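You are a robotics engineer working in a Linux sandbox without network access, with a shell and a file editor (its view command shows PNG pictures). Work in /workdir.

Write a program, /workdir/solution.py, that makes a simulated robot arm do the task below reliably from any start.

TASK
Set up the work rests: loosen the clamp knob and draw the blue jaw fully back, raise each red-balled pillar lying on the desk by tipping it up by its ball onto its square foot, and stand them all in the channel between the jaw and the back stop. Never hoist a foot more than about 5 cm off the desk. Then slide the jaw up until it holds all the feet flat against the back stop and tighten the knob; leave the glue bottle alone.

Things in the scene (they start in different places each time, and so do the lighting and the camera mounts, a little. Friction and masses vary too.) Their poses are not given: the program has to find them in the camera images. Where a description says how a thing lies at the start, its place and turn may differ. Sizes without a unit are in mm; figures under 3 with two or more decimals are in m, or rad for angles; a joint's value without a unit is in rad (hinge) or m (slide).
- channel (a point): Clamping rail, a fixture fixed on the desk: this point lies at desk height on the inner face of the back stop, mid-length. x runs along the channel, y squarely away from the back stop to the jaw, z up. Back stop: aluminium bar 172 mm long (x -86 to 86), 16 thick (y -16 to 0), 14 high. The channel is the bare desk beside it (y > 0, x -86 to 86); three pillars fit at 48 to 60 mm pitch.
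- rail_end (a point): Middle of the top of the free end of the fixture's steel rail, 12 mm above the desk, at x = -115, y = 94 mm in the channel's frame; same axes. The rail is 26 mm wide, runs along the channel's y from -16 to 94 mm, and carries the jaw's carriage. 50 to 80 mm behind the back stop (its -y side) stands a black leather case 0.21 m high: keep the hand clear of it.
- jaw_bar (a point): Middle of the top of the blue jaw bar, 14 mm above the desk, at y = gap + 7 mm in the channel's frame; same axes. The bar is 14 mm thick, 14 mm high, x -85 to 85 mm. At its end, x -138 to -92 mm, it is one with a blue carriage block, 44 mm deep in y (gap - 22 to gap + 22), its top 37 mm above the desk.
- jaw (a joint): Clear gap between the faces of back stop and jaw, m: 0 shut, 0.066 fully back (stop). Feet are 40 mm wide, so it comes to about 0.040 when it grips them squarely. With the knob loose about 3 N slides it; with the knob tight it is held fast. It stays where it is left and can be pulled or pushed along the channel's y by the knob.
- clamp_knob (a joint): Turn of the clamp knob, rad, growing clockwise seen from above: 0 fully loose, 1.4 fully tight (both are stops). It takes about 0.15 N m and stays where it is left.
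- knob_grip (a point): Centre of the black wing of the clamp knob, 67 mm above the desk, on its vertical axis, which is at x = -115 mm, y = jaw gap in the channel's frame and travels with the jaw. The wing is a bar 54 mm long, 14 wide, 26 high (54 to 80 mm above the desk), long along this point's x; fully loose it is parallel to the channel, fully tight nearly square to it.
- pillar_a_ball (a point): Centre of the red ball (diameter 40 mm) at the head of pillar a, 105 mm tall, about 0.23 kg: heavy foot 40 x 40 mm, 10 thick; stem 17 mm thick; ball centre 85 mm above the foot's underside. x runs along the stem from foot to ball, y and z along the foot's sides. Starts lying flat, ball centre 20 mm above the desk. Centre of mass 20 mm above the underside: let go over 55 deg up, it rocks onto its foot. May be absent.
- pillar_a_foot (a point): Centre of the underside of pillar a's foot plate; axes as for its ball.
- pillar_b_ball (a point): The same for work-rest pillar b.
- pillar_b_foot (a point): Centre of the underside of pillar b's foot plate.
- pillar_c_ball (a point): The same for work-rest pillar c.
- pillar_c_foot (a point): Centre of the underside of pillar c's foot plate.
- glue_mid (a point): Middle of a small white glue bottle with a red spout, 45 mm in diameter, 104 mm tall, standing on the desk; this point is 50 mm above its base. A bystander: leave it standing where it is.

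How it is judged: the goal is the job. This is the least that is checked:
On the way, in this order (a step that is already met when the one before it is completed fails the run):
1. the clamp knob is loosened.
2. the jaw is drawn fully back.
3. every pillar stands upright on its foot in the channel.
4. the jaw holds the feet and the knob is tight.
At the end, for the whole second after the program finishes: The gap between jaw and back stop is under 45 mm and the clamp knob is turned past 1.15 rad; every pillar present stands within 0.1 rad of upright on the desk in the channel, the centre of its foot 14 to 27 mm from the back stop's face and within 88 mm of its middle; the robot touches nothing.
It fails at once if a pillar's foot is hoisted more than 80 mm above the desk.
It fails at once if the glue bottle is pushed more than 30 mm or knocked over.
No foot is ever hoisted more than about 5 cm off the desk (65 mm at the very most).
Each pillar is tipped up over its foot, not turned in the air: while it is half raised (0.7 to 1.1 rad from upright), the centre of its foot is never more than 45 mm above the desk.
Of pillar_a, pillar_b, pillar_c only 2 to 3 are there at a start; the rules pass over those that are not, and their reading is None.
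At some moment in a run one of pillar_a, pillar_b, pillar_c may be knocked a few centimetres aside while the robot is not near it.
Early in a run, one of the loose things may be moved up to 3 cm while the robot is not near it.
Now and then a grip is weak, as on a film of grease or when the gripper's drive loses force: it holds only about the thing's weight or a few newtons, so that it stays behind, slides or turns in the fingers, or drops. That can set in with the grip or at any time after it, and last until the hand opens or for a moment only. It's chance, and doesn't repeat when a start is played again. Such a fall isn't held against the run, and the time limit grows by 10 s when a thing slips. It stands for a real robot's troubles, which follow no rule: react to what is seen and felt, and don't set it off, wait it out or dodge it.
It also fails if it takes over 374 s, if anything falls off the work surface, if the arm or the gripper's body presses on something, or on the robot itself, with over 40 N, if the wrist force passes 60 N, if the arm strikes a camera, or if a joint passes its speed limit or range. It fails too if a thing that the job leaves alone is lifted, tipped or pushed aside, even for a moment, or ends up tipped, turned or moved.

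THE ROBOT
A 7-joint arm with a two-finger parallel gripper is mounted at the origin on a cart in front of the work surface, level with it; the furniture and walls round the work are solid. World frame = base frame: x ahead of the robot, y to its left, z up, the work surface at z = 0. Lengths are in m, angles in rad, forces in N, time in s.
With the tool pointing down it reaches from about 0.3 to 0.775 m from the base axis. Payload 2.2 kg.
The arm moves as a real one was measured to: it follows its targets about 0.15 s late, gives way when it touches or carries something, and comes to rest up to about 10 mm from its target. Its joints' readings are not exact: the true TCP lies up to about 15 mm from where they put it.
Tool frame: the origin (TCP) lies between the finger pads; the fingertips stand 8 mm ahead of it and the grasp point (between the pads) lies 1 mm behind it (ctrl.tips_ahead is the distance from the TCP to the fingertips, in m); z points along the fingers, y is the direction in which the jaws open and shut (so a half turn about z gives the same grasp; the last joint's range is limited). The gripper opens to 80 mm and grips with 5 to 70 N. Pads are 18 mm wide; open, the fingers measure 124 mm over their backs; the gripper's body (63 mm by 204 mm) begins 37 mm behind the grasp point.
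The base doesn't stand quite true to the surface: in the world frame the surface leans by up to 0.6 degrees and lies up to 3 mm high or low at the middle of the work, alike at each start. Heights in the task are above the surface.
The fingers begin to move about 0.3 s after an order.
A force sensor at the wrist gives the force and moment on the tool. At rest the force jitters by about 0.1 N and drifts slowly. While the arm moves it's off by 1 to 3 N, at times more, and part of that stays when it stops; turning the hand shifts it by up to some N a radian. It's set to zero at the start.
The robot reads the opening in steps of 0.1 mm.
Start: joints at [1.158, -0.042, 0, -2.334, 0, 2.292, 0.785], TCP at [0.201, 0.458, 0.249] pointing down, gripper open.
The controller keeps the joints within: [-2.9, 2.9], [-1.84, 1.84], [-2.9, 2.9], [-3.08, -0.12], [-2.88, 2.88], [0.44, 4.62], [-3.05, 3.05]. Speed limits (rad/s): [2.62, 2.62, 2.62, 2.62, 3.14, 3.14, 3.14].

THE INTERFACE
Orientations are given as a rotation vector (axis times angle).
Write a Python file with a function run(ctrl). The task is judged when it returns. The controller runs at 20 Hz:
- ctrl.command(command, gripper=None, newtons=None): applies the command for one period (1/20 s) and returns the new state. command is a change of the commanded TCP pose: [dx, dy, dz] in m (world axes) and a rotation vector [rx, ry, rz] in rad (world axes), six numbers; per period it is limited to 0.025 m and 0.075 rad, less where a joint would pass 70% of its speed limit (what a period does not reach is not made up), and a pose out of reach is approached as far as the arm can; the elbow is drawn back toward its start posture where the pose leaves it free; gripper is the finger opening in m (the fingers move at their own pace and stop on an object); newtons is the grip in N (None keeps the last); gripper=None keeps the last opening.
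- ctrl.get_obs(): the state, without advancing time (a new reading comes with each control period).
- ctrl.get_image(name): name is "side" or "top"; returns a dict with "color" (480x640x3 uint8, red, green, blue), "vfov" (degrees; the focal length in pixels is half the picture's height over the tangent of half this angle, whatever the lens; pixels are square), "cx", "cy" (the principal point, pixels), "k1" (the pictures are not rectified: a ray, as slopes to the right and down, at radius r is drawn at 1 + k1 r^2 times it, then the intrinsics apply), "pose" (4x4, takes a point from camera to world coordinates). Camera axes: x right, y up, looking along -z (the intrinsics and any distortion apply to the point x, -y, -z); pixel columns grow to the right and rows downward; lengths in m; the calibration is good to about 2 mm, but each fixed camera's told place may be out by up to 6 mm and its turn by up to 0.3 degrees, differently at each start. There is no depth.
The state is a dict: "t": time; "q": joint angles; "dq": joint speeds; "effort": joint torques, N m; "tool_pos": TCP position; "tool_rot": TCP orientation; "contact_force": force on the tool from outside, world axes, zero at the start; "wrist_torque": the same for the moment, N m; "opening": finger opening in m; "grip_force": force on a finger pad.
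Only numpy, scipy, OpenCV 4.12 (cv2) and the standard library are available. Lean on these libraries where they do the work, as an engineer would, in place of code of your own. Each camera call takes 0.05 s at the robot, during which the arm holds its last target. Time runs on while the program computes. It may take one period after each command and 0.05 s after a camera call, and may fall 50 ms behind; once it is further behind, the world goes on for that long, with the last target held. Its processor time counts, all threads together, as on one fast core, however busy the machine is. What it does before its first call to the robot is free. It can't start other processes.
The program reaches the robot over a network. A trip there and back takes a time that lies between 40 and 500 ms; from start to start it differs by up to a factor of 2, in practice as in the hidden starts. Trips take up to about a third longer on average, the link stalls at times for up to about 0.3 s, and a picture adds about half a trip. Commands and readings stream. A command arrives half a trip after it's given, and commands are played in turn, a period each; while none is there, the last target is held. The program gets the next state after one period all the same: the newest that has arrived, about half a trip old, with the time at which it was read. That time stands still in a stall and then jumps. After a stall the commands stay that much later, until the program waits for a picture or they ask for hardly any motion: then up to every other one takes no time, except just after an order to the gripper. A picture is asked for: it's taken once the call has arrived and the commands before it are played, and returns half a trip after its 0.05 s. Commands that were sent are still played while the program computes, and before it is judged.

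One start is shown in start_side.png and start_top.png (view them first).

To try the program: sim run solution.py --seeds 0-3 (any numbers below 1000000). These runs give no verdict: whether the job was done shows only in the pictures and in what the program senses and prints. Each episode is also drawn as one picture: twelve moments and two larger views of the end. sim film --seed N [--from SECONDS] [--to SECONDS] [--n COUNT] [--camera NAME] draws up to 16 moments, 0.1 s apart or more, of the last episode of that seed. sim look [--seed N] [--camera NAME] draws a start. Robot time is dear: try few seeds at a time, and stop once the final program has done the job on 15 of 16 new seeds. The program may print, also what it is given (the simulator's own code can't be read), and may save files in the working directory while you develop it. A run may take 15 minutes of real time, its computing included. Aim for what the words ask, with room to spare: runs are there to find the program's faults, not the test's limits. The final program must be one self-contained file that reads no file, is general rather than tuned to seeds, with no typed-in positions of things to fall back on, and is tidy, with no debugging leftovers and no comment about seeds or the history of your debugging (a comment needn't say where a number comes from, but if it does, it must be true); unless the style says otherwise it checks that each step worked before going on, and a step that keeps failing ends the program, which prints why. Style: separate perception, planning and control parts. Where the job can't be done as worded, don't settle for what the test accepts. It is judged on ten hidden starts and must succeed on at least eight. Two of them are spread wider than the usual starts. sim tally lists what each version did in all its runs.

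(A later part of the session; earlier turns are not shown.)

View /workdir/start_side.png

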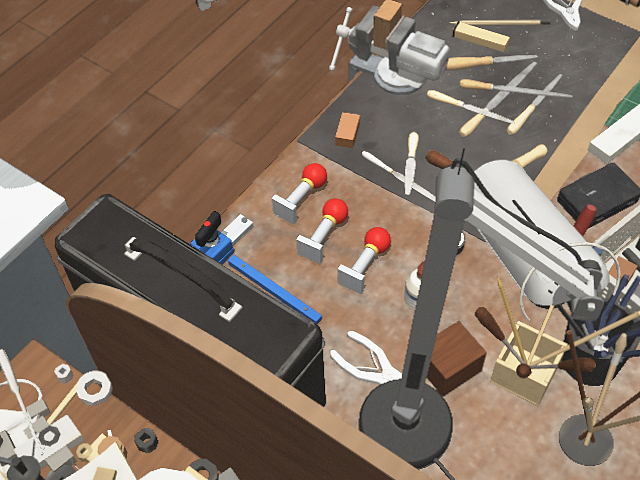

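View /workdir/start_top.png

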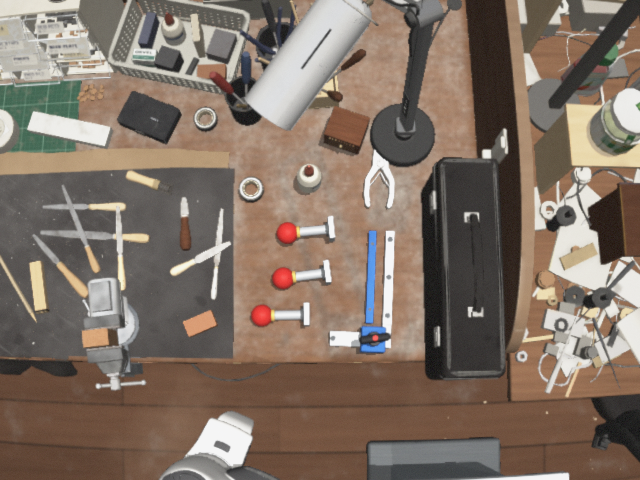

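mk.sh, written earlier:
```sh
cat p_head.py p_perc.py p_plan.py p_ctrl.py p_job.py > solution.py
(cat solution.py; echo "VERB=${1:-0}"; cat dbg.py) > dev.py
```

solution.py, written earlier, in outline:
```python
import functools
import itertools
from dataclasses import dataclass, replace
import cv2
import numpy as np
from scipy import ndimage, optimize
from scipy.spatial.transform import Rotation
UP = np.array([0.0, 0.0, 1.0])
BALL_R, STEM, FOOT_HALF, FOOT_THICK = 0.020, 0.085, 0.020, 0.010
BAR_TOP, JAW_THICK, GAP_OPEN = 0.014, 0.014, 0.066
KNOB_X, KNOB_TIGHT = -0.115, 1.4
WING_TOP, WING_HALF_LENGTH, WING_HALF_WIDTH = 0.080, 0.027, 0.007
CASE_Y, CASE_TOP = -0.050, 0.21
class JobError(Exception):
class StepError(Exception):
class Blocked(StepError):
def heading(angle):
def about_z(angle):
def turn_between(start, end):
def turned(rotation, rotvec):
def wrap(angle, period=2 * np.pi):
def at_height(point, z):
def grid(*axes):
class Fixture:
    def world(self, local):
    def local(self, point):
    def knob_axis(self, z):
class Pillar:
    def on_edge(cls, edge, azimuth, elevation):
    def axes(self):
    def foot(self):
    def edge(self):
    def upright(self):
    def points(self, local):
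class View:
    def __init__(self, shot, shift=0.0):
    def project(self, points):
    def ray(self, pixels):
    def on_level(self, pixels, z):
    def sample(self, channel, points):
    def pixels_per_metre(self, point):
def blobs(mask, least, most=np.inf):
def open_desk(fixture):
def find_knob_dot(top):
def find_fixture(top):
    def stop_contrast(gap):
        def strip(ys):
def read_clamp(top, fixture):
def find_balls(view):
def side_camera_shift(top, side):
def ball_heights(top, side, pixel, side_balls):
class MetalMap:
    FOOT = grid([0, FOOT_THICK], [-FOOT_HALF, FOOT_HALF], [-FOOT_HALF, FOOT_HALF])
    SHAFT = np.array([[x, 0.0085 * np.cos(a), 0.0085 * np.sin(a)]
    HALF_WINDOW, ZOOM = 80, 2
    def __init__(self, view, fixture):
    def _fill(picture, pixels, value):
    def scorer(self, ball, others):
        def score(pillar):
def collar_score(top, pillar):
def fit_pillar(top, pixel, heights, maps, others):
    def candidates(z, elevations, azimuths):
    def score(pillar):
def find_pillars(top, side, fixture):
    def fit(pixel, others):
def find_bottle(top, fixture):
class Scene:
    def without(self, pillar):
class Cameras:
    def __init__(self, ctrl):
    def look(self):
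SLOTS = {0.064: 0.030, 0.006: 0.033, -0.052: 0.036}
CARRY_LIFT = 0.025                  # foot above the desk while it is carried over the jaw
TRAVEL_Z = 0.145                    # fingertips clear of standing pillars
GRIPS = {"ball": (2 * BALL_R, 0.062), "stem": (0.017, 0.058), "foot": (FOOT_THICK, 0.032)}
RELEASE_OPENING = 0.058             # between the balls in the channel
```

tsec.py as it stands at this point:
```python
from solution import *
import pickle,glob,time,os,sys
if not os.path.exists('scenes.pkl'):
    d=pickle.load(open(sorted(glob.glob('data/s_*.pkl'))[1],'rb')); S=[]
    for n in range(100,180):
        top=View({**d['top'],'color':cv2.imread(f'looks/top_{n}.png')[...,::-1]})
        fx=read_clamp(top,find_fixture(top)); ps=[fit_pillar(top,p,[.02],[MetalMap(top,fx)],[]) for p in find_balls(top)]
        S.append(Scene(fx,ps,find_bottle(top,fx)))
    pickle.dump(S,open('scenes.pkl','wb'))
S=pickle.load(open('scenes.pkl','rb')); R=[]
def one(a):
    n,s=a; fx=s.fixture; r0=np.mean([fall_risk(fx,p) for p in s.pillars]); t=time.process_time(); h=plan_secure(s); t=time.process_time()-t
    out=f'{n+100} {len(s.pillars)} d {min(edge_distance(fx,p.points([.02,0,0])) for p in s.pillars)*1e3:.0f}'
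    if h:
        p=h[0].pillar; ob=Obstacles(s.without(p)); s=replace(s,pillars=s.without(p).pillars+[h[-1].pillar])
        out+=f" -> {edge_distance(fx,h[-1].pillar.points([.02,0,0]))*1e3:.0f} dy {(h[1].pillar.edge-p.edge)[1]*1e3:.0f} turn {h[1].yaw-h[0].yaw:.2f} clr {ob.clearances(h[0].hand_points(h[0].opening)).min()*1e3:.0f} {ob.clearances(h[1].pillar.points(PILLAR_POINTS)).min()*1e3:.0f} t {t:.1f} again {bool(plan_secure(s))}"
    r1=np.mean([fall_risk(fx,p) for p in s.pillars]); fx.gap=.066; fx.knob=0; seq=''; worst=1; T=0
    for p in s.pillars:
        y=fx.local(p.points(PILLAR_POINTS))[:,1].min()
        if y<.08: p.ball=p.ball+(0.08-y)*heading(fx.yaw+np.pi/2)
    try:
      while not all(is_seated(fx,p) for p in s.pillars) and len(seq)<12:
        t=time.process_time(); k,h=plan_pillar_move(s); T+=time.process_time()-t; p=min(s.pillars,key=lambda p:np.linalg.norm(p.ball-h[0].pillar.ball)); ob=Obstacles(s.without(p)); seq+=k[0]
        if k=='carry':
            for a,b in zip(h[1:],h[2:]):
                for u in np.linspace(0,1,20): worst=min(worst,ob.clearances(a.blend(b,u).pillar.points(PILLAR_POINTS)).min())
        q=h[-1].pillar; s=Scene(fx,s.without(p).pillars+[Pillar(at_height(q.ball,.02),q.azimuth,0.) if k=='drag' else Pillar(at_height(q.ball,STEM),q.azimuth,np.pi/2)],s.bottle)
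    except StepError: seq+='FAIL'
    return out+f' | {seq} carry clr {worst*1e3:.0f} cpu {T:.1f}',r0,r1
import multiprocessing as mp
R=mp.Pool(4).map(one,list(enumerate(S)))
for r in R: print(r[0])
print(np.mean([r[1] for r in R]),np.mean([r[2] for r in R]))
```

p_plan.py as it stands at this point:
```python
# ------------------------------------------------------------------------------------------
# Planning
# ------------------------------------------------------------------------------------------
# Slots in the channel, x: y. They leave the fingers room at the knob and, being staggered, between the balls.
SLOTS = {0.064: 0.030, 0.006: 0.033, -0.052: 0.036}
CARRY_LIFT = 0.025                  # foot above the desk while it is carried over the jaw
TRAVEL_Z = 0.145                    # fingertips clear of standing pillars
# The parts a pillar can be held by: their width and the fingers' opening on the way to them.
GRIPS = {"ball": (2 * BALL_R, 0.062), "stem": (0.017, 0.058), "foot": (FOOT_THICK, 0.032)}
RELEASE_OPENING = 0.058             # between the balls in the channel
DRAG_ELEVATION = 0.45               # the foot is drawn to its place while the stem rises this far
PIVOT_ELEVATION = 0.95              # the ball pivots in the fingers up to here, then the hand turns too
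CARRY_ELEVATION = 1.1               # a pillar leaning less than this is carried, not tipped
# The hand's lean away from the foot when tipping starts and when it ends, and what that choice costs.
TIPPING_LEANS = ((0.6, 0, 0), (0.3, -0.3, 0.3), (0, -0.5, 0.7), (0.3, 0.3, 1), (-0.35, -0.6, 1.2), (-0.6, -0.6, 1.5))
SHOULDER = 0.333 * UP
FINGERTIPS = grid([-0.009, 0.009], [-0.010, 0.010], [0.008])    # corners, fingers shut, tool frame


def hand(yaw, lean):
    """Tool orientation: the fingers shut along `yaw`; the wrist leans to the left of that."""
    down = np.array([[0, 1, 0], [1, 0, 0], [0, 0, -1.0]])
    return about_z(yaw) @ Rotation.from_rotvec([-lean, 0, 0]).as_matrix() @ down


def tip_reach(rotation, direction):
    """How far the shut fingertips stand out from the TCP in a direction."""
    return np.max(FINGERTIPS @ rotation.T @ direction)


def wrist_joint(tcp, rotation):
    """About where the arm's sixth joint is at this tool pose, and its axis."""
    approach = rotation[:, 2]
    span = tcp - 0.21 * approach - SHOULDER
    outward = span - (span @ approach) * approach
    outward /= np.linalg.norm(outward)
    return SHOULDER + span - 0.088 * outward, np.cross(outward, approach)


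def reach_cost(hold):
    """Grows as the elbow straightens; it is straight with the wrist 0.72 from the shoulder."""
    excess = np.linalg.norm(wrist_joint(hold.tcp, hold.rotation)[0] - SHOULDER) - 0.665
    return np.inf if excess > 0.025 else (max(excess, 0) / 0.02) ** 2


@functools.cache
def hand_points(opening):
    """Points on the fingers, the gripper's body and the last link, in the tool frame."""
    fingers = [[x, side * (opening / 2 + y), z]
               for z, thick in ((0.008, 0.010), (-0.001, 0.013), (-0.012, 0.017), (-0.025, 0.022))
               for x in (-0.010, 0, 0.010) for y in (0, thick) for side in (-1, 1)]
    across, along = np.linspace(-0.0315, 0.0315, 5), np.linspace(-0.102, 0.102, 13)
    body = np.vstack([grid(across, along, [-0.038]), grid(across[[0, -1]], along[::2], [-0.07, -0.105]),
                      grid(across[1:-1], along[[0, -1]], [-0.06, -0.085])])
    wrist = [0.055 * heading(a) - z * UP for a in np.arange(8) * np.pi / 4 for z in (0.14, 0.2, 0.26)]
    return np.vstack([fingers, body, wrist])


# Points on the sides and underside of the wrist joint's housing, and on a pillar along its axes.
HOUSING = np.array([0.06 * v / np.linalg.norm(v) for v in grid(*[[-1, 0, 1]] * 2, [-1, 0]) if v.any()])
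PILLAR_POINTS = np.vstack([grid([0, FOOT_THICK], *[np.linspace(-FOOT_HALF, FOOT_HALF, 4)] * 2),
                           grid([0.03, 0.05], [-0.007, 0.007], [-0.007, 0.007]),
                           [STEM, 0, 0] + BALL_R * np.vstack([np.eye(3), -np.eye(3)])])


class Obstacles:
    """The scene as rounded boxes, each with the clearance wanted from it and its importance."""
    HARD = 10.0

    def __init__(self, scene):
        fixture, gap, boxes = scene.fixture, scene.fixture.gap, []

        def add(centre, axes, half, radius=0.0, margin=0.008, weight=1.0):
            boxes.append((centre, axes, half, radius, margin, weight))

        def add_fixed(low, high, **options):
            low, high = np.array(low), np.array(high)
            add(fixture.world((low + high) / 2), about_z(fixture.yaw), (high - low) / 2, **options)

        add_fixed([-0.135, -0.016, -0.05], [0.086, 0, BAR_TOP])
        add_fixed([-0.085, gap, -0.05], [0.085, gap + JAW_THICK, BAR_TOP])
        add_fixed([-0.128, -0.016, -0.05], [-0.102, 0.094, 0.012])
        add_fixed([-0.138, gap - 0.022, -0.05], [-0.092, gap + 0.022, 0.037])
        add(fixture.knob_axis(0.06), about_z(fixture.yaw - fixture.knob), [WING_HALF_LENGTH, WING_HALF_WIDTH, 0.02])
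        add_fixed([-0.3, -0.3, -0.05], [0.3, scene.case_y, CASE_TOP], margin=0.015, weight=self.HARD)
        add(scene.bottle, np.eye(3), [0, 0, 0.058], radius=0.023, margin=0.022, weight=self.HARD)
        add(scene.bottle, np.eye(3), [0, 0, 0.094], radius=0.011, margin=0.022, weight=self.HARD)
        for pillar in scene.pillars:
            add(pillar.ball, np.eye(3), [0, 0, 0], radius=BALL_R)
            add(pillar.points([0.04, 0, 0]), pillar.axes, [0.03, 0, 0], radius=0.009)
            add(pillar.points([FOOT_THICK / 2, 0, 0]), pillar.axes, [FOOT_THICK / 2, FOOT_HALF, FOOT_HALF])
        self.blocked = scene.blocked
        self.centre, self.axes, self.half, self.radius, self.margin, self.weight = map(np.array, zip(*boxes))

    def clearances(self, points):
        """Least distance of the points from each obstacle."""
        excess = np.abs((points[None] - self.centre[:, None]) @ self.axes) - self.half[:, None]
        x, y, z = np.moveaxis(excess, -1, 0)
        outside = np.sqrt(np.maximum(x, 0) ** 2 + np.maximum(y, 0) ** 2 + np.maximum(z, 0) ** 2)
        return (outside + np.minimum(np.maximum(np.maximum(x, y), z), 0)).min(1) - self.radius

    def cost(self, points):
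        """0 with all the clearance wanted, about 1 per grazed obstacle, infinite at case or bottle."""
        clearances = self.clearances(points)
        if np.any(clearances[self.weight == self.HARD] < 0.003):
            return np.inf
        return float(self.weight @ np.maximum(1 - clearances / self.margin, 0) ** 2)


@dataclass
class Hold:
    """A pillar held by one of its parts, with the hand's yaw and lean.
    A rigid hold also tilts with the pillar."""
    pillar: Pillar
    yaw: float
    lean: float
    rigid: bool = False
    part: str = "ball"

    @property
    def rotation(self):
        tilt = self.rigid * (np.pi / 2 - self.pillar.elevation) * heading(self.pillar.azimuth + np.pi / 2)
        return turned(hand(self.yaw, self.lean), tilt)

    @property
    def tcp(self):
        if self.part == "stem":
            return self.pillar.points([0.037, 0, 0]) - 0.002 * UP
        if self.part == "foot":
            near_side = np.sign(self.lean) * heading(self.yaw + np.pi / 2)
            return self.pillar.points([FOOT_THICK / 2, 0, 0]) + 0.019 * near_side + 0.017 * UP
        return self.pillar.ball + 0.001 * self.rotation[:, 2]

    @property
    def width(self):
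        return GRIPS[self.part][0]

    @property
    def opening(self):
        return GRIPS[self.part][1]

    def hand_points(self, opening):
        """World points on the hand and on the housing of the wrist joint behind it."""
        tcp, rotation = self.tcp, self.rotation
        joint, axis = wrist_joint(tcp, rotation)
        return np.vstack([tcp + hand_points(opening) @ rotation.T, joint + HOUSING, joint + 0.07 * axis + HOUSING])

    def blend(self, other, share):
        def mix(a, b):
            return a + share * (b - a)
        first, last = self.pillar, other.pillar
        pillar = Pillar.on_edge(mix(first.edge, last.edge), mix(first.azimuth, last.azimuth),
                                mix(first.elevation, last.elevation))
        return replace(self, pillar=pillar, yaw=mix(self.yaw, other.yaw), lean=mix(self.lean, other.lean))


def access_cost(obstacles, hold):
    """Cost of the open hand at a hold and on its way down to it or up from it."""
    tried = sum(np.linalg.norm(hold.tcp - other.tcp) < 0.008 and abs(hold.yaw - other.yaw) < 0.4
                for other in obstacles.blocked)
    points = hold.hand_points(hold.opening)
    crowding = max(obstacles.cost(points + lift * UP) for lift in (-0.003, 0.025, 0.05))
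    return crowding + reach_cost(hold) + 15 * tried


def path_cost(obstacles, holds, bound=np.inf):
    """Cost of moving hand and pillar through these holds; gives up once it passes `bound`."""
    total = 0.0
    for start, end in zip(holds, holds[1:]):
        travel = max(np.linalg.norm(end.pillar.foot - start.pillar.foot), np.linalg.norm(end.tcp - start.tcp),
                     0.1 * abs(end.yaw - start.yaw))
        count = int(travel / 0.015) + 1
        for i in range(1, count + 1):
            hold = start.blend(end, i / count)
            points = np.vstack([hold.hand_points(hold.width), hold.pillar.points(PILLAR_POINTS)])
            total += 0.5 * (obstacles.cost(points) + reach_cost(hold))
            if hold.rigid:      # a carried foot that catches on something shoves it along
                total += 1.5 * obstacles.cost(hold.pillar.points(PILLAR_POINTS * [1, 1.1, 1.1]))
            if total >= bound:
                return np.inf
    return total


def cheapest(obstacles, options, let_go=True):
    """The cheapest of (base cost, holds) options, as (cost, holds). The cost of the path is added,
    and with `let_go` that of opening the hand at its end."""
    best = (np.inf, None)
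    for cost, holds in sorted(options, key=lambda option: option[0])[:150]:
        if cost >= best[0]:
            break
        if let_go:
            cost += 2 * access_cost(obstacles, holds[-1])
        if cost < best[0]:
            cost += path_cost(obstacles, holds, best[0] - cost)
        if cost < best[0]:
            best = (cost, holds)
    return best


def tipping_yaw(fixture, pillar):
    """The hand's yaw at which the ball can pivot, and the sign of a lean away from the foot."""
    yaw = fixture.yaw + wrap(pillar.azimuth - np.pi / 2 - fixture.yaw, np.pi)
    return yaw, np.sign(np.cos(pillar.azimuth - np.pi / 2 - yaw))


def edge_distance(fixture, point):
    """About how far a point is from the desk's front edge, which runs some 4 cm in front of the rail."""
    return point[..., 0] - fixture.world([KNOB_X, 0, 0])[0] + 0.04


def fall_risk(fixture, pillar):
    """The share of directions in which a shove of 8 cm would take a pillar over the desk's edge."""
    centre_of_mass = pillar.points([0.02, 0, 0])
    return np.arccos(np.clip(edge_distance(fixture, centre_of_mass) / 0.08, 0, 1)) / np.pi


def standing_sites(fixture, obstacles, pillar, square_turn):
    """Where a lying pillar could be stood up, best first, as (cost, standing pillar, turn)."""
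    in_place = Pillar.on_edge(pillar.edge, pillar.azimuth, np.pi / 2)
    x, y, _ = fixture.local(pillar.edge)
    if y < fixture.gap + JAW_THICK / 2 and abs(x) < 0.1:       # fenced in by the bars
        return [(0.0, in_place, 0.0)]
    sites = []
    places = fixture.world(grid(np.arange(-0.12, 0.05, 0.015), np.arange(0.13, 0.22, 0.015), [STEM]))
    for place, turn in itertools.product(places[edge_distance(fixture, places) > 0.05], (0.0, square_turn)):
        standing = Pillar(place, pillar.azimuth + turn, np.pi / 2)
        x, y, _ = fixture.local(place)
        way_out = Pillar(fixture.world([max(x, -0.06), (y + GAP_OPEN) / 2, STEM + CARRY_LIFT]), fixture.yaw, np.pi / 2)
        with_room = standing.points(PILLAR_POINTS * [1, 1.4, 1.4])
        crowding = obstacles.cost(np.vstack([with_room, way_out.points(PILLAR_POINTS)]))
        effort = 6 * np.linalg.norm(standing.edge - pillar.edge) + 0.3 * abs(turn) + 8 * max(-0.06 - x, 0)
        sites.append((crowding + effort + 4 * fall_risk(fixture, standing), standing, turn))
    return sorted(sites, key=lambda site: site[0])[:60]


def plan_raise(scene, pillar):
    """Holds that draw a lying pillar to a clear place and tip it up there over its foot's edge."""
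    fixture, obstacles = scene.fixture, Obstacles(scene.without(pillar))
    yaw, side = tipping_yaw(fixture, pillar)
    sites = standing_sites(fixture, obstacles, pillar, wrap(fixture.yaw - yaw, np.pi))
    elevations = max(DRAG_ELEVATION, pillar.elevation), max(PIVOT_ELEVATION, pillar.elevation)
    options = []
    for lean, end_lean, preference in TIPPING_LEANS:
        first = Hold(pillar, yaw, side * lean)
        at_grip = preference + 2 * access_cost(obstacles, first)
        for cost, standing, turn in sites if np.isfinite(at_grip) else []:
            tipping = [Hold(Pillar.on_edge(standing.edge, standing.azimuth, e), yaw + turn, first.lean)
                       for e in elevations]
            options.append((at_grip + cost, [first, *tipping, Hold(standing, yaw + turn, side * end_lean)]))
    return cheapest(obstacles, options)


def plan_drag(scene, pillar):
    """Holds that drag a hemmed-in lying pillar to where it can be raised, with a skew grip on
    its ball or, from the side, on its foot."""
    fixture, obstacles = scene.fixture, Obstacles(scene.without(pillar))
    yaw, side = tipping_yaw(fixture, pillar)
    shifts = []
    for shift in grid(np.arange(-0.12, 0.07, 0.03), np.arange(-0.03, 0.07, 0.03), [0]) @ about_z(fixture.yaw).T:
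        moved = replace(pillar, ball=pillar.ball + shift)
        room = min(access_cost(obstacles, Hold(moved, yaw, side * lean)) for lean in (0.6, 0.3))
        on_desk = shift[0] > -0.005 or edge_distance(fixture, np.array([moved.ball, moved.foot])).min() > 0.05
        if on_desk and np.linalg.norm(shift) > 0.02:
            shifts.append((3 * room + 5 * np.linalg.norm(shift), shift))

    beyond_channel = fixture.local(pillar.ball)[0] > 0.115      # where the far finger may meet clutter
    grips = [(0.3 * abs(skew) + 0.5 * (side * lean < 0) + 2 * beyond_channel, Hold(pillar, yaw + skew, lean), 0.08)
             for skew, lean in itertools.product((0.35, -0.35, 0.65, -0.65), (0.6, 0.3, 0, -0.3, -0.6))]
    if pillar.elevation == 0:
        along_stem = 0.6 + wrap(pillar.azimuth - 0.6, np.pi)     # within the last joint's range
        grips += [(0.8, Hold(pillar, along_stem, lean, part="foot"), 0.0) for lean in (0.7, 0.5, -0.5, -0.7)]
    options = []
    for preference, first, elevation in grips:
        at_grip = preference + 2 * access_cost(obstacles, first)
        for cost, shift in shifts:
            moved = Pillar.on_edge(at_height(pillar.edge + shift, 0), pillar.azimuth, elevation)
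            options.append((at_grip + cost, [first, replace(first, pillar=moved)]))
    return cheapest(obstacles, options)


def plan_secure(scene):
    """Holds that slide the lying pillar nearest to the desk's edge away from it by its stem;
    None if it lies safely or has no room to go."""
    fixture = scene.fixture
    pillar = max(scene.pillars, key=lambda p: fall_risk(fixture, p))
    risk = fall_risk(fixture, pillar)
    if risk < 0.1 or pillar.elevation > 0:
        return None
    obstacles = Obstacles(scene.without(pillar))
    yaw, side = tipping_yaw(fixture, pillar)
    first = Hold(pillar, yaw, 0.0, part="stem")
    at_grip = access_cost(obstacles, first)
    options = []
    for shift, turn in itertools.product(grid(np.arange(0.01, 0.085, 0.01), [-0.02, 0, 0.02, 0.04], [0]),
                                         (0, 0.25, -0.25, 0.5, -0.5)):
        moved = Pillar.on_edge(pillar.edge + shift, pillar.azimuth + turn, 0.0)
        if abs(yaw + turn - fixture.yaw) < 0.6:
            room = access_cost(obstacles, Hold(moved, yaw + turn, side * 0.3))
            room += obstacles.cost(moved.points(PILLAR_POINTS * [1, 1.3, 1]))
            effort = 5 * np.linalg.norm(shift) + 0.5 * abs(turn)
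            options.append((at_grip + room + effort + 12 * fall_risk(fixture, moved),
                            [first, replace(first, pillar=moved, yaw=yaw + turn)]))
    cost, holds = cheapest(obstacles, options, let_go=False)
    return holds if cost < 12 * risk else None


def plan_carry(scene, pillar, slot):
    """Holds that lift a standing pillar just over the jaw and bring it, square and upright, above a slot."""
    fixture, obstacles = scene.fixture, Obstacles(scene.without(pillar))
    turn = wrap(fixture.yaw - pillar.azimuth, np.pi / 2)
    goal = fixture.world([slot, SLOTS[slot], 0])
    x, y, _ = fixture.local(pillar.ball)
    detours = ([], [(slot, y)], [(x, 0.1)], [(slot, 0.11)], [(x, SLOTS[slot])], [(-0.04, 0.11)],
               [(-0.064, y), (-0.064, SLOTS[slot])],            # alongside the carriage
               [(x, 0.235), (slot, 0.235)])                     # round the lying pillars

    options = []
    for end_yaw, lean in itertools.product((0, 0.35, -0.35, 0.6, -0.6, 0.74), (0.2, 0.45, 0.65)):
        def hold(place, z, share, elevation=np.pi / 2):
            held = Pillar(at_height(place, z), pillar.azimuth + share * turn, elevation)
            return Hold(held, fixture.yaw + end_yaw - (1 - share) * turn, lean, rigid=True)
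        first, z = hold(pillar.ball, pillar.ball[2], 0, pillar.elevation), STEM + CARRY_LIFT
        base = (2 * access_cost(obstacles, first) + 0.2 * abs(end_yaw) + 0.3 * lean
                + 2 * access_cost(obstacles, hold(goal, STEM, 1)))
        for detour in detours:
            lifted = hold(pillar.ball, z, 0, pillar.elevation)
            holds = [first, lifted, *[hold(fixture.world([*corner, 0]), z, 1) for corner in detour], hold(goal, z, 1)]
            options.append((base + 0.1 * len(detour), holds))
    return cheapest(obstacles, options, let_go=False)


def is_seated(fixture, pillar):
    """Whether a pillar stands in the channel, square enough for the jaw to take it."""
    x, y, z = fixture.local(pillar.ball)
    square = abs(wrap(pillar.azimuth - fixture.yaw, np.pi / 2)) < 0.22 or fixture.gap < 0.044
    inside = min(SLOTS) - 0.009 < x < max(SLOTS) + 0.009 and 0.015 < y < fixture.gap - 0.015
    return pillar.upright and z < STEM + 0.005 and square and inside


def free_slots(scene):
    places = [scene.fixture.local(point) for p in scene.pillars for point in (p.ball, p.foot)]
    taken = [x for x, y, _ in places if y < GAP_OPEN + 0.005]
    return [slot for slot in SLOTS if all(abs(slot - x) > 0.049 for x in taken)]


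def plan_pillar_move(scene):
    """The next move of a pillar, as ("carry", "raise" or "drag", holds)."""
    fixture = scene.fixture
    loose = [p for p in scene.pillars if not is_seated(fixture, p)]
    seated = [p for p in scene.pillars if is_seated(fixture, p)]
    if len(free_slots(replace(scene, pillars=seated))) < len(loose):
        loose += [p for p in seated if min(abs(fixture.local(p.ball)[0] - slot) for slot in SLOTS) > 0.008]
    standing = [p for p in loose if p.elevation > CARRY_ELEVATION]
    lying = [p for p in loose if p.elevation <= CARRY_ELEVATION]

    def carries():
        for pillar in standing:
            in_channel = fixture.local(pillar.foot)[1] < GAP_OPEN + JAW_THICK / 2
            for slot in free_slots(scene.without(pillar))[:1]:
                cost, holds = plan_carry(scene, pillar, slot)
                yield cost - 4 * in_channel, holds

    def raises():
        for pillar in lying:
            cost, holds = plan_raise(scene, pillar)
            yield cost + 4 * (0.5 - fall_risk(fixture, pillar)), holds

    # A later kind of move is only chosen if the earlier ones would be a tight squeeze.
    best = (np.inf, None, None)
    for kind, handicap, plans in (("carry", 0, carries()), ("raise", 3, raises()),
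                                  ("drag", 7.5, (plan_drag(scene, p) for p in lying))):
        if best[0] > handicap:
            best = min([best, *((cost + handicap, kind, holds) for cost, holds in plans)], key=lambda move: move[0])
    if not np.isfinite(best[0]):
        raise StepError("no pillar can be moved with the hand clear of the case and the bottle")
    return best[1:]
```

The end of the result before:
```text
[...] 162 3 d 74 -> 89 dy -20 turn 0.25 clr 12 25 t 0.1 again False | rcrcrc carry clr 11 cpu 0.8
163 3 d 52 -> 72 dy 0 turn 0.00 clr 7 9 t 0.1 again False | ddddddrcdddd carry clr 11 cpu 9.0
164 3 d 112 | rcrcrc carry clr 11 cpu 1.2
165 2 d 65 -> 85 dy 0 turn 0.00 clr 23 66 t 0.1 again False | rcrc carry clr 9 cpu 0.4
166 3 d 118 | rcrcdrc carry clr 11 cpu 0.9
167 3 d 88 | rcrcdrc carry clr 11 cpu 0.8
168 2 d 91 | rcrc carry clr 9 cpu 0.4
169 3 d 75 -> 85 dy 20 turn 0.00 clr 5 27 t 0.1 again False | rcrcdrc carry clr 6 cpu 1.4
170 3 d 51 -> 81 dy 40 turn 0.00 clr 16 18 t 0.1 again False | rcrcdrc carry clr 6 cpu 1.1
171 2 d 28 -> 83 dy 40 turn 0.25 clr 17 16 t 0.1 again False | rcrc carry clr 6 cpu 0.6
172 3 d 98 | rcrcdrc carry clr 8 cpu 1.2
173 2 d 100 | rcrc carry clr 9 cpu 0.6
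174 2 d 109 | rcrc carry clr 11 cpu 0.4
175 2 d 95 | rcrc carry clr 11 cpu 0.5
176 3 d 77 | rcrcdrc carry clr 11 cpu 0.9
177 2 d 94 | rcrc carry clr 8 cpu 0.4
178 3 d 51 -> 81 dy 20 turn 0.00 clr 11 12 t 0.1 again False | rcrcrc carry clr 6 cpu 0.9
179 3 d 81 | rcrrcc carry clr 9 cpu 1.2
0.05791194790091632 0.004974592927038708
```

```bash
cd /workdir && cat > tone.py <<'E'
from solution import *
import pickle,sys
S=pickle.load(open('scenes.pkl','rb'))
def d(fx,p): return f"{(fx.local(p.ball)[:2]*1e3).round().astype(int).tolist()}{'U' if p.upright else round(p.azimuth-fx.yaw,2)}"
for n in map(int,sys.argv[1:]):
    s=S[n-100]; fx=s.fixture; print(n,[d(fx,p) for p in s.pillars],'bottle',(fx.local(s.bottle)*1e3).round()); h=plan_secure(s)
    if h: s=replace(s,pillars=s.without(h[0].pillar).pillars+[h[-1].pillar])
    fx.gap=.066; fx.knob=0
    for p in s.pillars:
        y=fx.local(p.points(PILLAR_POINTS))[:,1].min()
        if y<.08: p.ball=p.ball+(0.08-y)*heading(fx.yaw+np.pi/2)
    for i in range(7):
        if all(is_seated(fx,p) for p in s.pillars): break
        k,h=plan_pillar_move(s); p=min(s.pillars,key=lambda p:np.linalg.norm(p.ball-h[0].pillar.ball))
        print('  ',*[d(fx,q)+('' if is_seated(fx,q) else f" c{plan_carry(s,q,free_slots(s.without(q))[0])[0]:.1f}" if q.upright else f" r{plan_raise(s,q)[0]:.1f} d{plan_drag(s,q)[0]:.1f}")+' |' for q in s.pillars],k,h[0].part,d(fx,p),'->',d(fx,h[-1].pillar))
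        q=h[-1].pillar; s=Scene(fx,s.without(p).pillars+[Pillar(at_height(q.ball,.02),q.azimuth,0.) if k=='drag' else Pillar(at_height(q.ball,STEM),q.azimuth,np.pi/2)],s.bottle)
E
python3 tone.py 101 117 163 102 152 105 147 156
```

```text
101 ['[-40, 175]1.56', '[69, 192]1.61', '[-109, 223]1.54'] bottle [166. 109.   0.]
   [-40, 175]1.56 r4.6 d1.0 | [69, 192]1.61 r0.7 d0.3 | [-101, 199]1.79 r4.3 d0.3 | raise ball [69, 192]1.61 -> [30, 130]U
   [-40, 175]1.56 r6.3 d1.9 | [-101, 199]1.79 r4.3 d0.3 | [30, 130]U c0.1 | carry ball [30, 130]U -> [64, 30]U
   [-40, 175]1.56 r4.6 d1.5 | [-101, 199]1.79 r13.8 d0.3 | [64, 30]U | drag ball [-101, 199]1.79 -> [-101, 227]1.79
   [-40, 175]1.56 r6.5 d1.1 | [64, 30]U | [-101, 227]1.79 r13.8 d0.3 | drag ball [-101, 227]1.79 -> [-100, 196]1.79
   [-40, 175]1.56 r6.1 d1.8 | [64, 30]U | [-100, 196]1.79 r14.6 d0.3 | drag ball [-100, 196]1.79 -> [-100, 224]1.79
   [-40, 175]1.56 r6.5 d1.1 | [64, 30]U | [-100, 224]1.79 r14.1 d0.6 | drag ball [-100, 224]1.79 -> [-100, 252]1.79
   [-40, 175]1.56 r10.8 d0.6 | [64, 30]U | [-100, 252]1.79 r7.0 d0.3 | drag ball [-100, 252]1.79 -> [-99, 280]1.79
117 ['[39, 217]1.73', '[-56, 218]1.55', '[-134, 212]1.59'] bottle [169. 168.   0.]
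   [39, 217]1.73 r0.4 d0.3 | [-56, 218]1.55 r4.0 d0.7 | [-119, 253]1.84 r2.3 d0.4 | raise ball [39, 217]1.73 -> [45, 130]U
   [-56, 218]1.55 r4.1 d0.6 | [-119, 253]1.84 r2.3 d0.4 | [45, 130]U c0.1 | carry ball [45, 130]U -> [64, 30]U
   [-56, 218]1.55 r4.0 d0.6 | [-119, 253]1.84 r12.1 d0.4 | [64, 30]U | drag ball [-119, 253]1.84 -> [-118, 281]1.84
   [-56, 218]1.55 r10.8 d1.1 | [64, 30]U | [-118, 281]1.84 r16.2 d0.3 | drag ball [-118, 281]1.84 -> [-118, 249]1.84
   [-56, 218]1.55 r4.2 d0.9 | [64, 30]U | [-118, 249]1.84 r12.5 d0.4 | drag ball [-118, 249]1.84 -> [-117, 277]1.84
   [-56, 218]1.55 r8.5 d1.0 | [64, 30]U | [-117, 277]1.84 r15.5 d0.3 | drag ball [-117, 277]1.84 -> [-117, 245]1.84
   [-56, 218]1.55 r5.0 d1.0 | [64, 30]U | [-117, 245]1.84 r12.1 d0.4 | drag ball [-117, 245]1.84 -> [-116, 274]1.84
163 ['[-111, 234]1.73', '[-33, 197]1.42', '[74, 174]1.6'] bottle [200. 160.   0.]
   [-33, 197]1.42 r5.0 d1.0 | [74, 174]1.6 r16.1 d0.4 | [-91, 234]1.73 r14.3 d0.3 | drag ball [-91, 234]1.73 -> [-90, 262]1.73
   [-33, 197]1.42 r7.8 d0.9 | [74, 174]1.6 r16.1 d0.4 | [-90, 262]1.73 r16.8 d0.3 | drag ball [-90, 262]1.73 -> [-90, 230]1.73
   [-33, 197]1.42 r6.1 d1.0 | [74, 174]1.6 r16.1 d0.4 | [-90, 230]1.73 r13.9 d0.3 | drag ball [-90, 230]1.73 -> [-90, 258]1.73
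   [-33, 197]1.42 r6.9 d0.9 | [74, 174]1.6 r16.1 d0.4 | [-90, 258]1.73 r15.6 d0.3 | drag ball [-90, 258]1.73 -> [-89, 226]1.73
   [-33, 197]1.42 r7.8 d1.0 | [74, 174]1.6 r16.1 d0.4 | [-89, 226]1.73 r14.1 d0.3 | drag ball [-89, 226]1.73 -> [-89, 255]1.73
   [-33, 197]1.42 r6.8 d0.9 | [74, 174]1.6 r16.1 d0.4 | [-89, 255]1.73 r15.2 d0.4 | drag ball [74, 174]1.6 -> [44, 172]1.6
   [-33, 197]1.42 r6.8 d0.9 | [-89, 255]1.73 r4.4 d0.4 | [44, 172]1.6 r0.7 d0.3 | raise ball [44, 172]1.6 -> [45, 130]U
102 ['[51, 204]1.62', '[-13, 152]1.39', '[-78, 200]1.11'] bottle [154. 107.   0.]
   [51, 204]1.62 r1.1 d0.4 | [-13, 167]1.39 r3.5 d8.1 | [-49, 221]1.11 r0.9 d0.3 | raise ball [-49, 221]1.11 -> [-60, 190]U
   [51, 204]1.62 r12.6 d0.6 | [-13, 167]1.39 r31.9 d2.7 | [-60, 190]U c11.7 | drag ball [51, 204]1.62 -> [81, 172]1.62
   [-13, 167]1.39 r25.4 d1.1 | [-60, 190]U c11.7 | [81, 172]1.62 r2.1 d0.4 | raise ball [81, 172]1.62 -> [45, 175]U
   [-13, 167]1.39 r57.7 d31.5 | [-60, 190]U c11.7 | [45, 175]U c0.1 | carry ball [45, 175]U -> [64, 30]U
   [-13, 167]1.39 r25.3 d2.5 | [-60, 190]U c9.6 | [64, 30]U | carry ball [-60, 190]U -> [6, 33]U
   [-13, 167]1.39 r0.4 d0.3 | [64, 30]U | [6, 33]U | raise ball [-13, 167]1.39 -> [-45, 130]U
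   [64, 30]U | [6, 33]U | [-45, 130]U c0.3 | carry ball [-45, 130]U -> [-52, 36]U
152 ['[-43, 219]1.73', '[-110, 241]1.53', '[63, 177]1.82'] bottle [204. 149.   0.]
   [-43, 219]1.73 r2.6 d0.6 | [63, 177]1.82 r0.7 d0.3 | [-112, 235]2.03 r1.1 d0.5 | raise ball [63, 177]1.82 -> [45, 130]U
   [-43, 219]1.73 r2.9 d0.7 | [-112, 235]2.03 r1.1 d0.5 | [45, 130]U c0.1 | carry ball [45, 130]U -> [64, 30]U
   [-43, 219]1.73 r2.6 d0.6 | [-112, 235]2.03 r1.1 d0.5 | [64, 30]U | raise ball [-112, 235]2.03 -> [-90, 145]U
   [-43, 219]1.73 r0.1 d0.3 | [64, 30]U | [-90, 145]U c4.3 | carry ball [-90, 145]U -> [6, 33]U
   [-43, 219]1.73 r0.1 d0.3 | [64, 30]U | [6, 33]U | raise ball [-43, 219]1.73 -> [-30, 130]U
   [64, 30]U | [6, 33]U | [-30, 130]U c0.3 | carry ball [-30, 130]U -> [-52, 36]U
105 ['[-103, 208]1.73', '[99, 156]1.48', '[-26, 178]1.49'] bottle [185. 115.   0.]
   [99, 167]1.48 rinf d0.3 | [-26, 178]1.49 r6.6 d1.0 | [-83, 208]1.73 r2.1 d0.3 | raise ball [-83, 208]1.73 -> [-75, 205]U
   [99, 167]1.48 rinf d0.3 | [-26, 178]1.49 r21.5 d1.4 | [-75, 205]U c34.0 | drag ball [99, 167]1.48 -> [69, 195]1.48
   [-26, 178]1.49 r23.2 d1.4 | [-75, 205]U c34.0 | [69, 195]1.48 r0.6 d0.3 | raise ball [69, 195]1.48 -> [45, 130]U
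   [-26, 178]1.49 r23.4 d7.6 | [-75, 205]U c31.1 | [45, 130]U c0.1 | carry ball [45, 130]U -> [64, 30]U
   [-26, 178]1.49 r21.4 d2.1 | [-75, 205]U c29.7 | [64, 30]U | drag foot [-26, 178]1.49 -> [-26, 238]1.49
   [-75, 205]U c14.1 | [64, 30]U | [-26, 238]1.49 r0.3 d0.3 | raise ball [-26, 238]1.49 -> [-15, 145]U
   [-75, 205]U c2.3 | [64, 30]U | [-15, 145]U c0.8 | carry ball [-15, 145]U -> [6, 33]U
147 ['[-118, 227]1.88', '[-36, 196]1.31', '[60, 196]1.2'] bottle [154. 124.   0.]
   [-36, 196]1.31 r5.9 d0.6 | [60, 196]1.2 rinf d0.3 | [-87, 250]1.63 r7.5 d0.3 | drag ball [60, 196]1.2 -> [60, 225]1.2
   [-36, 196]1.31 r6.0 d0.8 | [-87, 250]1.63 r14.9 d0.3 | [60, 225]1.2 r0.3 d0.3 | raise ball [60, 225]1.2 -> [15, 130]U
   [-36, 196]1.31 r8.1 d3.7 | [-87, 250]1.63 r5.4 d0.3 | [15, 130]U c0.1 | carry ball [15, 130]U -> [64, 30]U
   [-36, 196]1.31 r5.9 d0.5 | [-87, 250]1.63 r13.8 d0.3 | [64, 30]U | drag ball [-87, 250]1.63 -> [-87, 279]1.63
   [-36, 196]1.31 r9.5 d0.9 | [64, 30]U | [-87, 279]1.63 r12.9 d0.3 | drag ball [-87, 279]1.63 -> [-87, 307]1.63
   [-36, 196]1.31 r2.0 d0.3 | [64, 30]U | [-87, 307]1.63 r1.8 d0.3 | raise ball [-87, 307]1.63 -> [45, 205]U
   [-36, 196]1.31 r9.4 d0.9 | [64, 30]U | [45, 205]U c0.8 | carry ball [45, 205]U -> [6, 33]U
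156 ['[-30, 180]1.57', '[-126, 205]1.61', '[47, 167]1.2'] bottle [150. 136.   0.]
   [-30, 180]1.57 r2.1 d0.7 | [47, 167]1.2 rinf d4.0 | [-89, 230]1.61 r1.4 d0.3 | raise ball [-89, 230]1.61 -> [-90, 205]U
   [-30, 180]1.57 r17.9 d1.6 | [47, 167]1.2 rinf d4.0 | [-90, 205]U c37.0 | drag foot [-30, 180]1.57 -> [-60, 240]1.57
   [47, 167]1.2 rinf d1.0 | [-90, 205]U c55.1 | [-60, 240]1.57 r0.7 d0.4 | raise ball [-60, 240]1.57 -> [-30, 160]U
   [47, 167]1.2 rinf d5.9 | [-90, 205]U c5.4 | [-30, 160]U c0.9 | carry ball [-30, 160]U -> [64, 30]U
   [47, 167]1.2 rinf d1.1 | [-90, 205]U c2.3 | [64, 30]U | carry ball [-90, 205]U -> [6, 33]U
   [47, 167]1.2 rinf d0.4 | [64, 30]U | [6, 33]U | drag ball [47, 167]1.2 -> [16, 195]1.2
   [64, 30]U | [6, 33]U | [16, 195]1.2 r0.5 d0.3 | raise ball [16, 195]1.2 -> [-15, 130]U
```

```bash
cd /workdir && cat > edit2.py <<'E'
def sub(f,a,b):
    s=open(f).read(); assert s.count(a)==1,(f,a,s.count(a)); open(f,'w').write(s.replace(a,b))
P='p_plan.py'
s=open(P).read(); i=s.index('def plan_pillar_move(scene):')
s=s[:i]+'''def loose_pillars(scene):
    """The pillars still to be moved, as (standing, lying). Seated ones count if they take up too much room."""
    fixture = scene.fixture
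    loose = [p for p in scene.pillars if not is_seated(fixture, p)]
    seated = [p for p in scene.pillars if is_seated(fixture, p)]
    if len(free_slots(replace(scene, pillars=seated))) < len(loose):
        loose += [p for p in seated if min(abs(fixture.local(p.ball)[0] - slot) for slot in SLOTS) > 0.008]
    return [p for p in loose if p.elevation > CARRY_ELEVATION], [p for p in loose if p.elevation <= CARRY_ELEVATION]


def best_carry(scene):
    """The cheapest carry, as (cost, holds); a pillar that clutters the channel goes first."""
    plans = [(np.inf, None)]
    for pillar in loose_pillars(scene)[0]:
        in_channel = scene.fixture.local(pillar.foot)[1] < GAP_OPEN + JAW_THICK / 2
        for slot in free_slots(scene.without(pillar))[:1]:
            cost, holds = plan_carry(scene, pillar, slot)
            plans.append((cost - 4 * in_channel, holds))
    return min(plans, key=lambda plan: plan[0])


def best_with_sequel(scene, plan, sequel):
    """The cheapest plan for a lying pillar, as (cost, holds), counting the move that is to follow it."""
    best = (np.inf, None)
    for cost, holds in sorted((plan(scene, p) for p in loose_pillars(scene)[1]), key=lambda option: option[0]):
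        if cost + 0.5 < best[0]:
            moved = holds[-1].pillar
            at_rest = moved if moved.upright else Pillar.on_edge(moved.edge, moved.azimuth, 0.0)
            following = sequel(replace(scene, pillars=scene.without(holds[0].pillar).pillars + [at_rest]))[0]
            best = min(best, (cost + min(following, DEAD_END), holds), key=lambda option: option[0])
    return best


def best_raise(scene):
    return best_with_sequel(scene, plan_raise, best_carry)


def best_drag(scene):
    return best_with_sequel(scene, plan_drag, best_raise)


def plan_pillar_move(scene):
    """The next move of a pillar, as ("carry", "raise" or "drag", holds).
    A later kind of move is only chosen if the earlier ones would be a tight squeeze."""
    best = (np.inf, None, None)
    for kind, handicap, planner in (("carry", 0, best_carry), ("raise", 3, best_raise), ("drag", 5.5, best_drag)):
        if best[0] > handicap + 0.5:
            cost, holds = planner(scene)
            best = min(best, (cost + handicap, kind, holds), key=lambda move: move[0])
    if not np.isfinite(best[0]):
        raise StepError("no pillar can be moved with the hand clear of the case and the bottle")
    return best[1:]


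'''
open(P,'w').write(s)
sub(P,"SHOULDER = 0.333","DEAD_END = 10.0                     # the cost of a move after which no other can follow at once\nSHOULDER = 0.333")
sub(P,'''        with_room = standing.points(PILLAR_POINTS * [1, 1.4, 1.4])
        crowding = obstacles.cost(np.vstack([with_room, way_out.points(PILLAR_POINTS)]))
''','''        way_in = Pillar.on_edge((pillar.edge + standing.edge) / 2, pillar.azimuth + turn / 2, DRAG_ELEVATION / 2)
        with_room = standing.points(PILLAR_POINTS * [1, 1.4, 1.4])
        crowding = obstacles.cost(np.vstack([with_room, way_out.points(PILLAR_POINTS)]))
        crowding += obstacles.cost(way_in.points(PILLAR_POINTS))
''')
sub(P,'''            shifts.append((3 * room + 5 * np.linalg.norm(shift), shift))''',
'''            crowding = obstacles.cost(moved.points(PILLAR_POINTS * [1, 2, 1])) + 4 * fall_risk(fixture, moved)
            astray = 10 * max(fixture.local(moved.ball)[1] - 0.23, 0)
            shifts.append((3 * room + 0.5 * crowding + astray + 5 * np.linalg.norm(shift), shift))''')
E
python3 edit2.py && sh mk.sh 0 && cat > tall.py <<'E'
from solution import *
import pickle,time,sys,copy,collections,multiprocessing as mp
S=pickle.load(open('scenes.pkl','rb'))
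def build(n,knock):
    s=copy.deepcopy(S[n]); fx=s.fixture; rng=np.random.default_rng(n*10+knock); h=plan_secure(s)
    if h: s=replace(s,pillars=s.without(h[0].pillar).pillars+[h[-1].pillar])
    if knock:
        p=s.pillars[rng.integers(len(s.pillars))]; a=rng.uniform(0,6.28); L=rng.uniform(.05,.08); tw=rng.uniform(-.4,.4); ob=Obstacles(s.without(p))
        for i in range(40):
            q=Pillar(p.ball+L/40*heading(a),p.azimuth+tw/40,0.)
            if ob.clearances(q.points(PILLAR_POINTS)).min()<0.001 or edge_distance(fx,q.foot)<.02: break
            p.ball,p.azimuth=q.ball,q.azimuth
    fx.gap=.066; fx.knob=0
    for p in s.pillars:
        pts=fx.local(p.points(PILLAR_POINTS)); pts=pts[pts[:,0]<.085]
        if len(pts) and pts[:,1].min()<.08: p.ball=p.ball+(0.08-pts[:,1].min())*heading(fx.yaw+np.pi/2)
    return s
def one(a):
    n,knock=a; s=build(n,knock); fx=s.fixture; seq=''; W=collections.defaultdict(lambda:1); T=0
    try:
      while not all(is_seated(fx,p) for p in s.pillars) and len(seq)<13:
        t=time.process_time(); k,h=plan_pillar_move(s); T+=time.process_time()-t; p=min(s.pillars,key=lambda p:np.linalg.norm(p.ball-h[0].pillar.ball)); ob=Obstacles(s.without(p)); seq+='f' if h[0].part=='foot' else k[0]
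        W['grip']=min(W['grip'],ob.clearances(h[0].hand_points(h[0].opening)).min())
        for a,b in zip(h,h[1:]):
            for u in np.linspace(0.2,1,15):
                m=a.blend(b,u); W[k]=min(W[k],ob.clearances(np.vstack([m.pillar.points(PILLAR_POINTS),m.hand_points(m.width)])).min())
        q=h[-1].pillar; s=Scene(fx,s.without(p).pillars+[Pillar.on_edge(q.edge,q.azimuth,0.) if k=='drag' else Pillar(at_height(q.ball,STEM),q.azimuth,np.pi/2)],s.bottle)
    except StepError: seq+='FAIL'
    return n+100,knock,seq,len(seq)-2*len(s.pillars),{k:round(v*1e3) for k,v in W.items()},round(T,1)
if __name__=='__main__':
    R=mp.Pool(4).map(one,[(n,k) for k in (0,1,2) for n in range(80)])
    for r in R:
        if r[3]>2 or min(r[4].values(),default=0)<1 or r[5]>15: print(*r)
    print(collections.Counter(r[3] for r in R),np.mean([r[5] for r in R]))
E
OMP_NUM_THREADS=1 python3 tall.py
```

```text
101 0 rcrcrc 0 {'grip': 0, 'raise': 10, 'carry': 11} 1.9
105 0 drcdrcrc 2 {'grip': 0, 'drag': 6, 'raise': 18, 'carry': 9} 5.8
123 0 rcrc 0 {'grip': 37, 'raise': 0, 'carry': 11} 0.8
127 0 rcrc 0 {'grip': 35, 'raise': 0, 'carry': 11} 0.7
150 0 rcrcdrc 1 {'grip': 10, 'raise': 13, 'carry': 11, 'drag': -1} 1.7
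173 0 rcrc 0 {'grip': 0, 'raise': 11, 'carry': 9} 0.7
101 1 rcfrcrc 1 {'grip': 11, 'raise': 24, 'carry': 11, 'drag': -1} 2.6
105 1 drcfrcrc 2 {'grip': 12, 'drag': -4, 'raise': 14, 'carry': 11} 5.7
119 1 rcrcddrc 2 {'grip': 7, 'raise': 16, 'carry': 11, 'drag': -7} 2.6
126 1 frcrc 1 {'grip': 3, 'drag': -9, 'raise': 12, 'carry': 11} 4.0
128 1 frcrcdrc 2 {'grip': 3, 'drag': 0, 'raise': 13, 'carry': 9} 4.7
141 1 rcrc 0 {'grip': 14, 'raise': -7, 'carry': 11} 1.5
150 1 frcrcdrc 2 {'grip': 11, 'drag': -1, 'raise': 11, 'carry': 8} 3.2
162 1 rcrcrc 0 {'grip': -1, 'raise': 5, 'carry': 11} 1.8
177 1 rcrc 0 {'grip': 11, 'raise': -1, 'carry': 11} 0.7
117 2 rcdrcrc 1 {'grip': -5, 'raise': 18, 'carry': 8, 'drag': 12} 3.0
121 2 rcdrcrc 1 {'grip': -2, 'raise': 17, 'carry': 11, 'drag': 5} 3.0
127 2 rcrc 0 {'grip': 34, 'raise': -7, 'carry': 11} 1.7
132 2 rcrcrc 0 {'grip': 5, 'raise': 0, 'carry': 9} 1.9
135 2 frcrc 1 {'grip': 2, 'drag': -1, 'raise': 13, 'carry': 8} 2.3
150 2 rcrcdrc 1 {'grip': 21, 'raise': 25, 'carry': 11, 'drag': -1} 1.8
172 2 rcfrcdrc 2 {'grip': 9, 'raise': 19, 'carry': 8, 'drag': 0} 2.5
Counter({0: 129, 1: 85, 2: 26}) 1.6916666666666667
```

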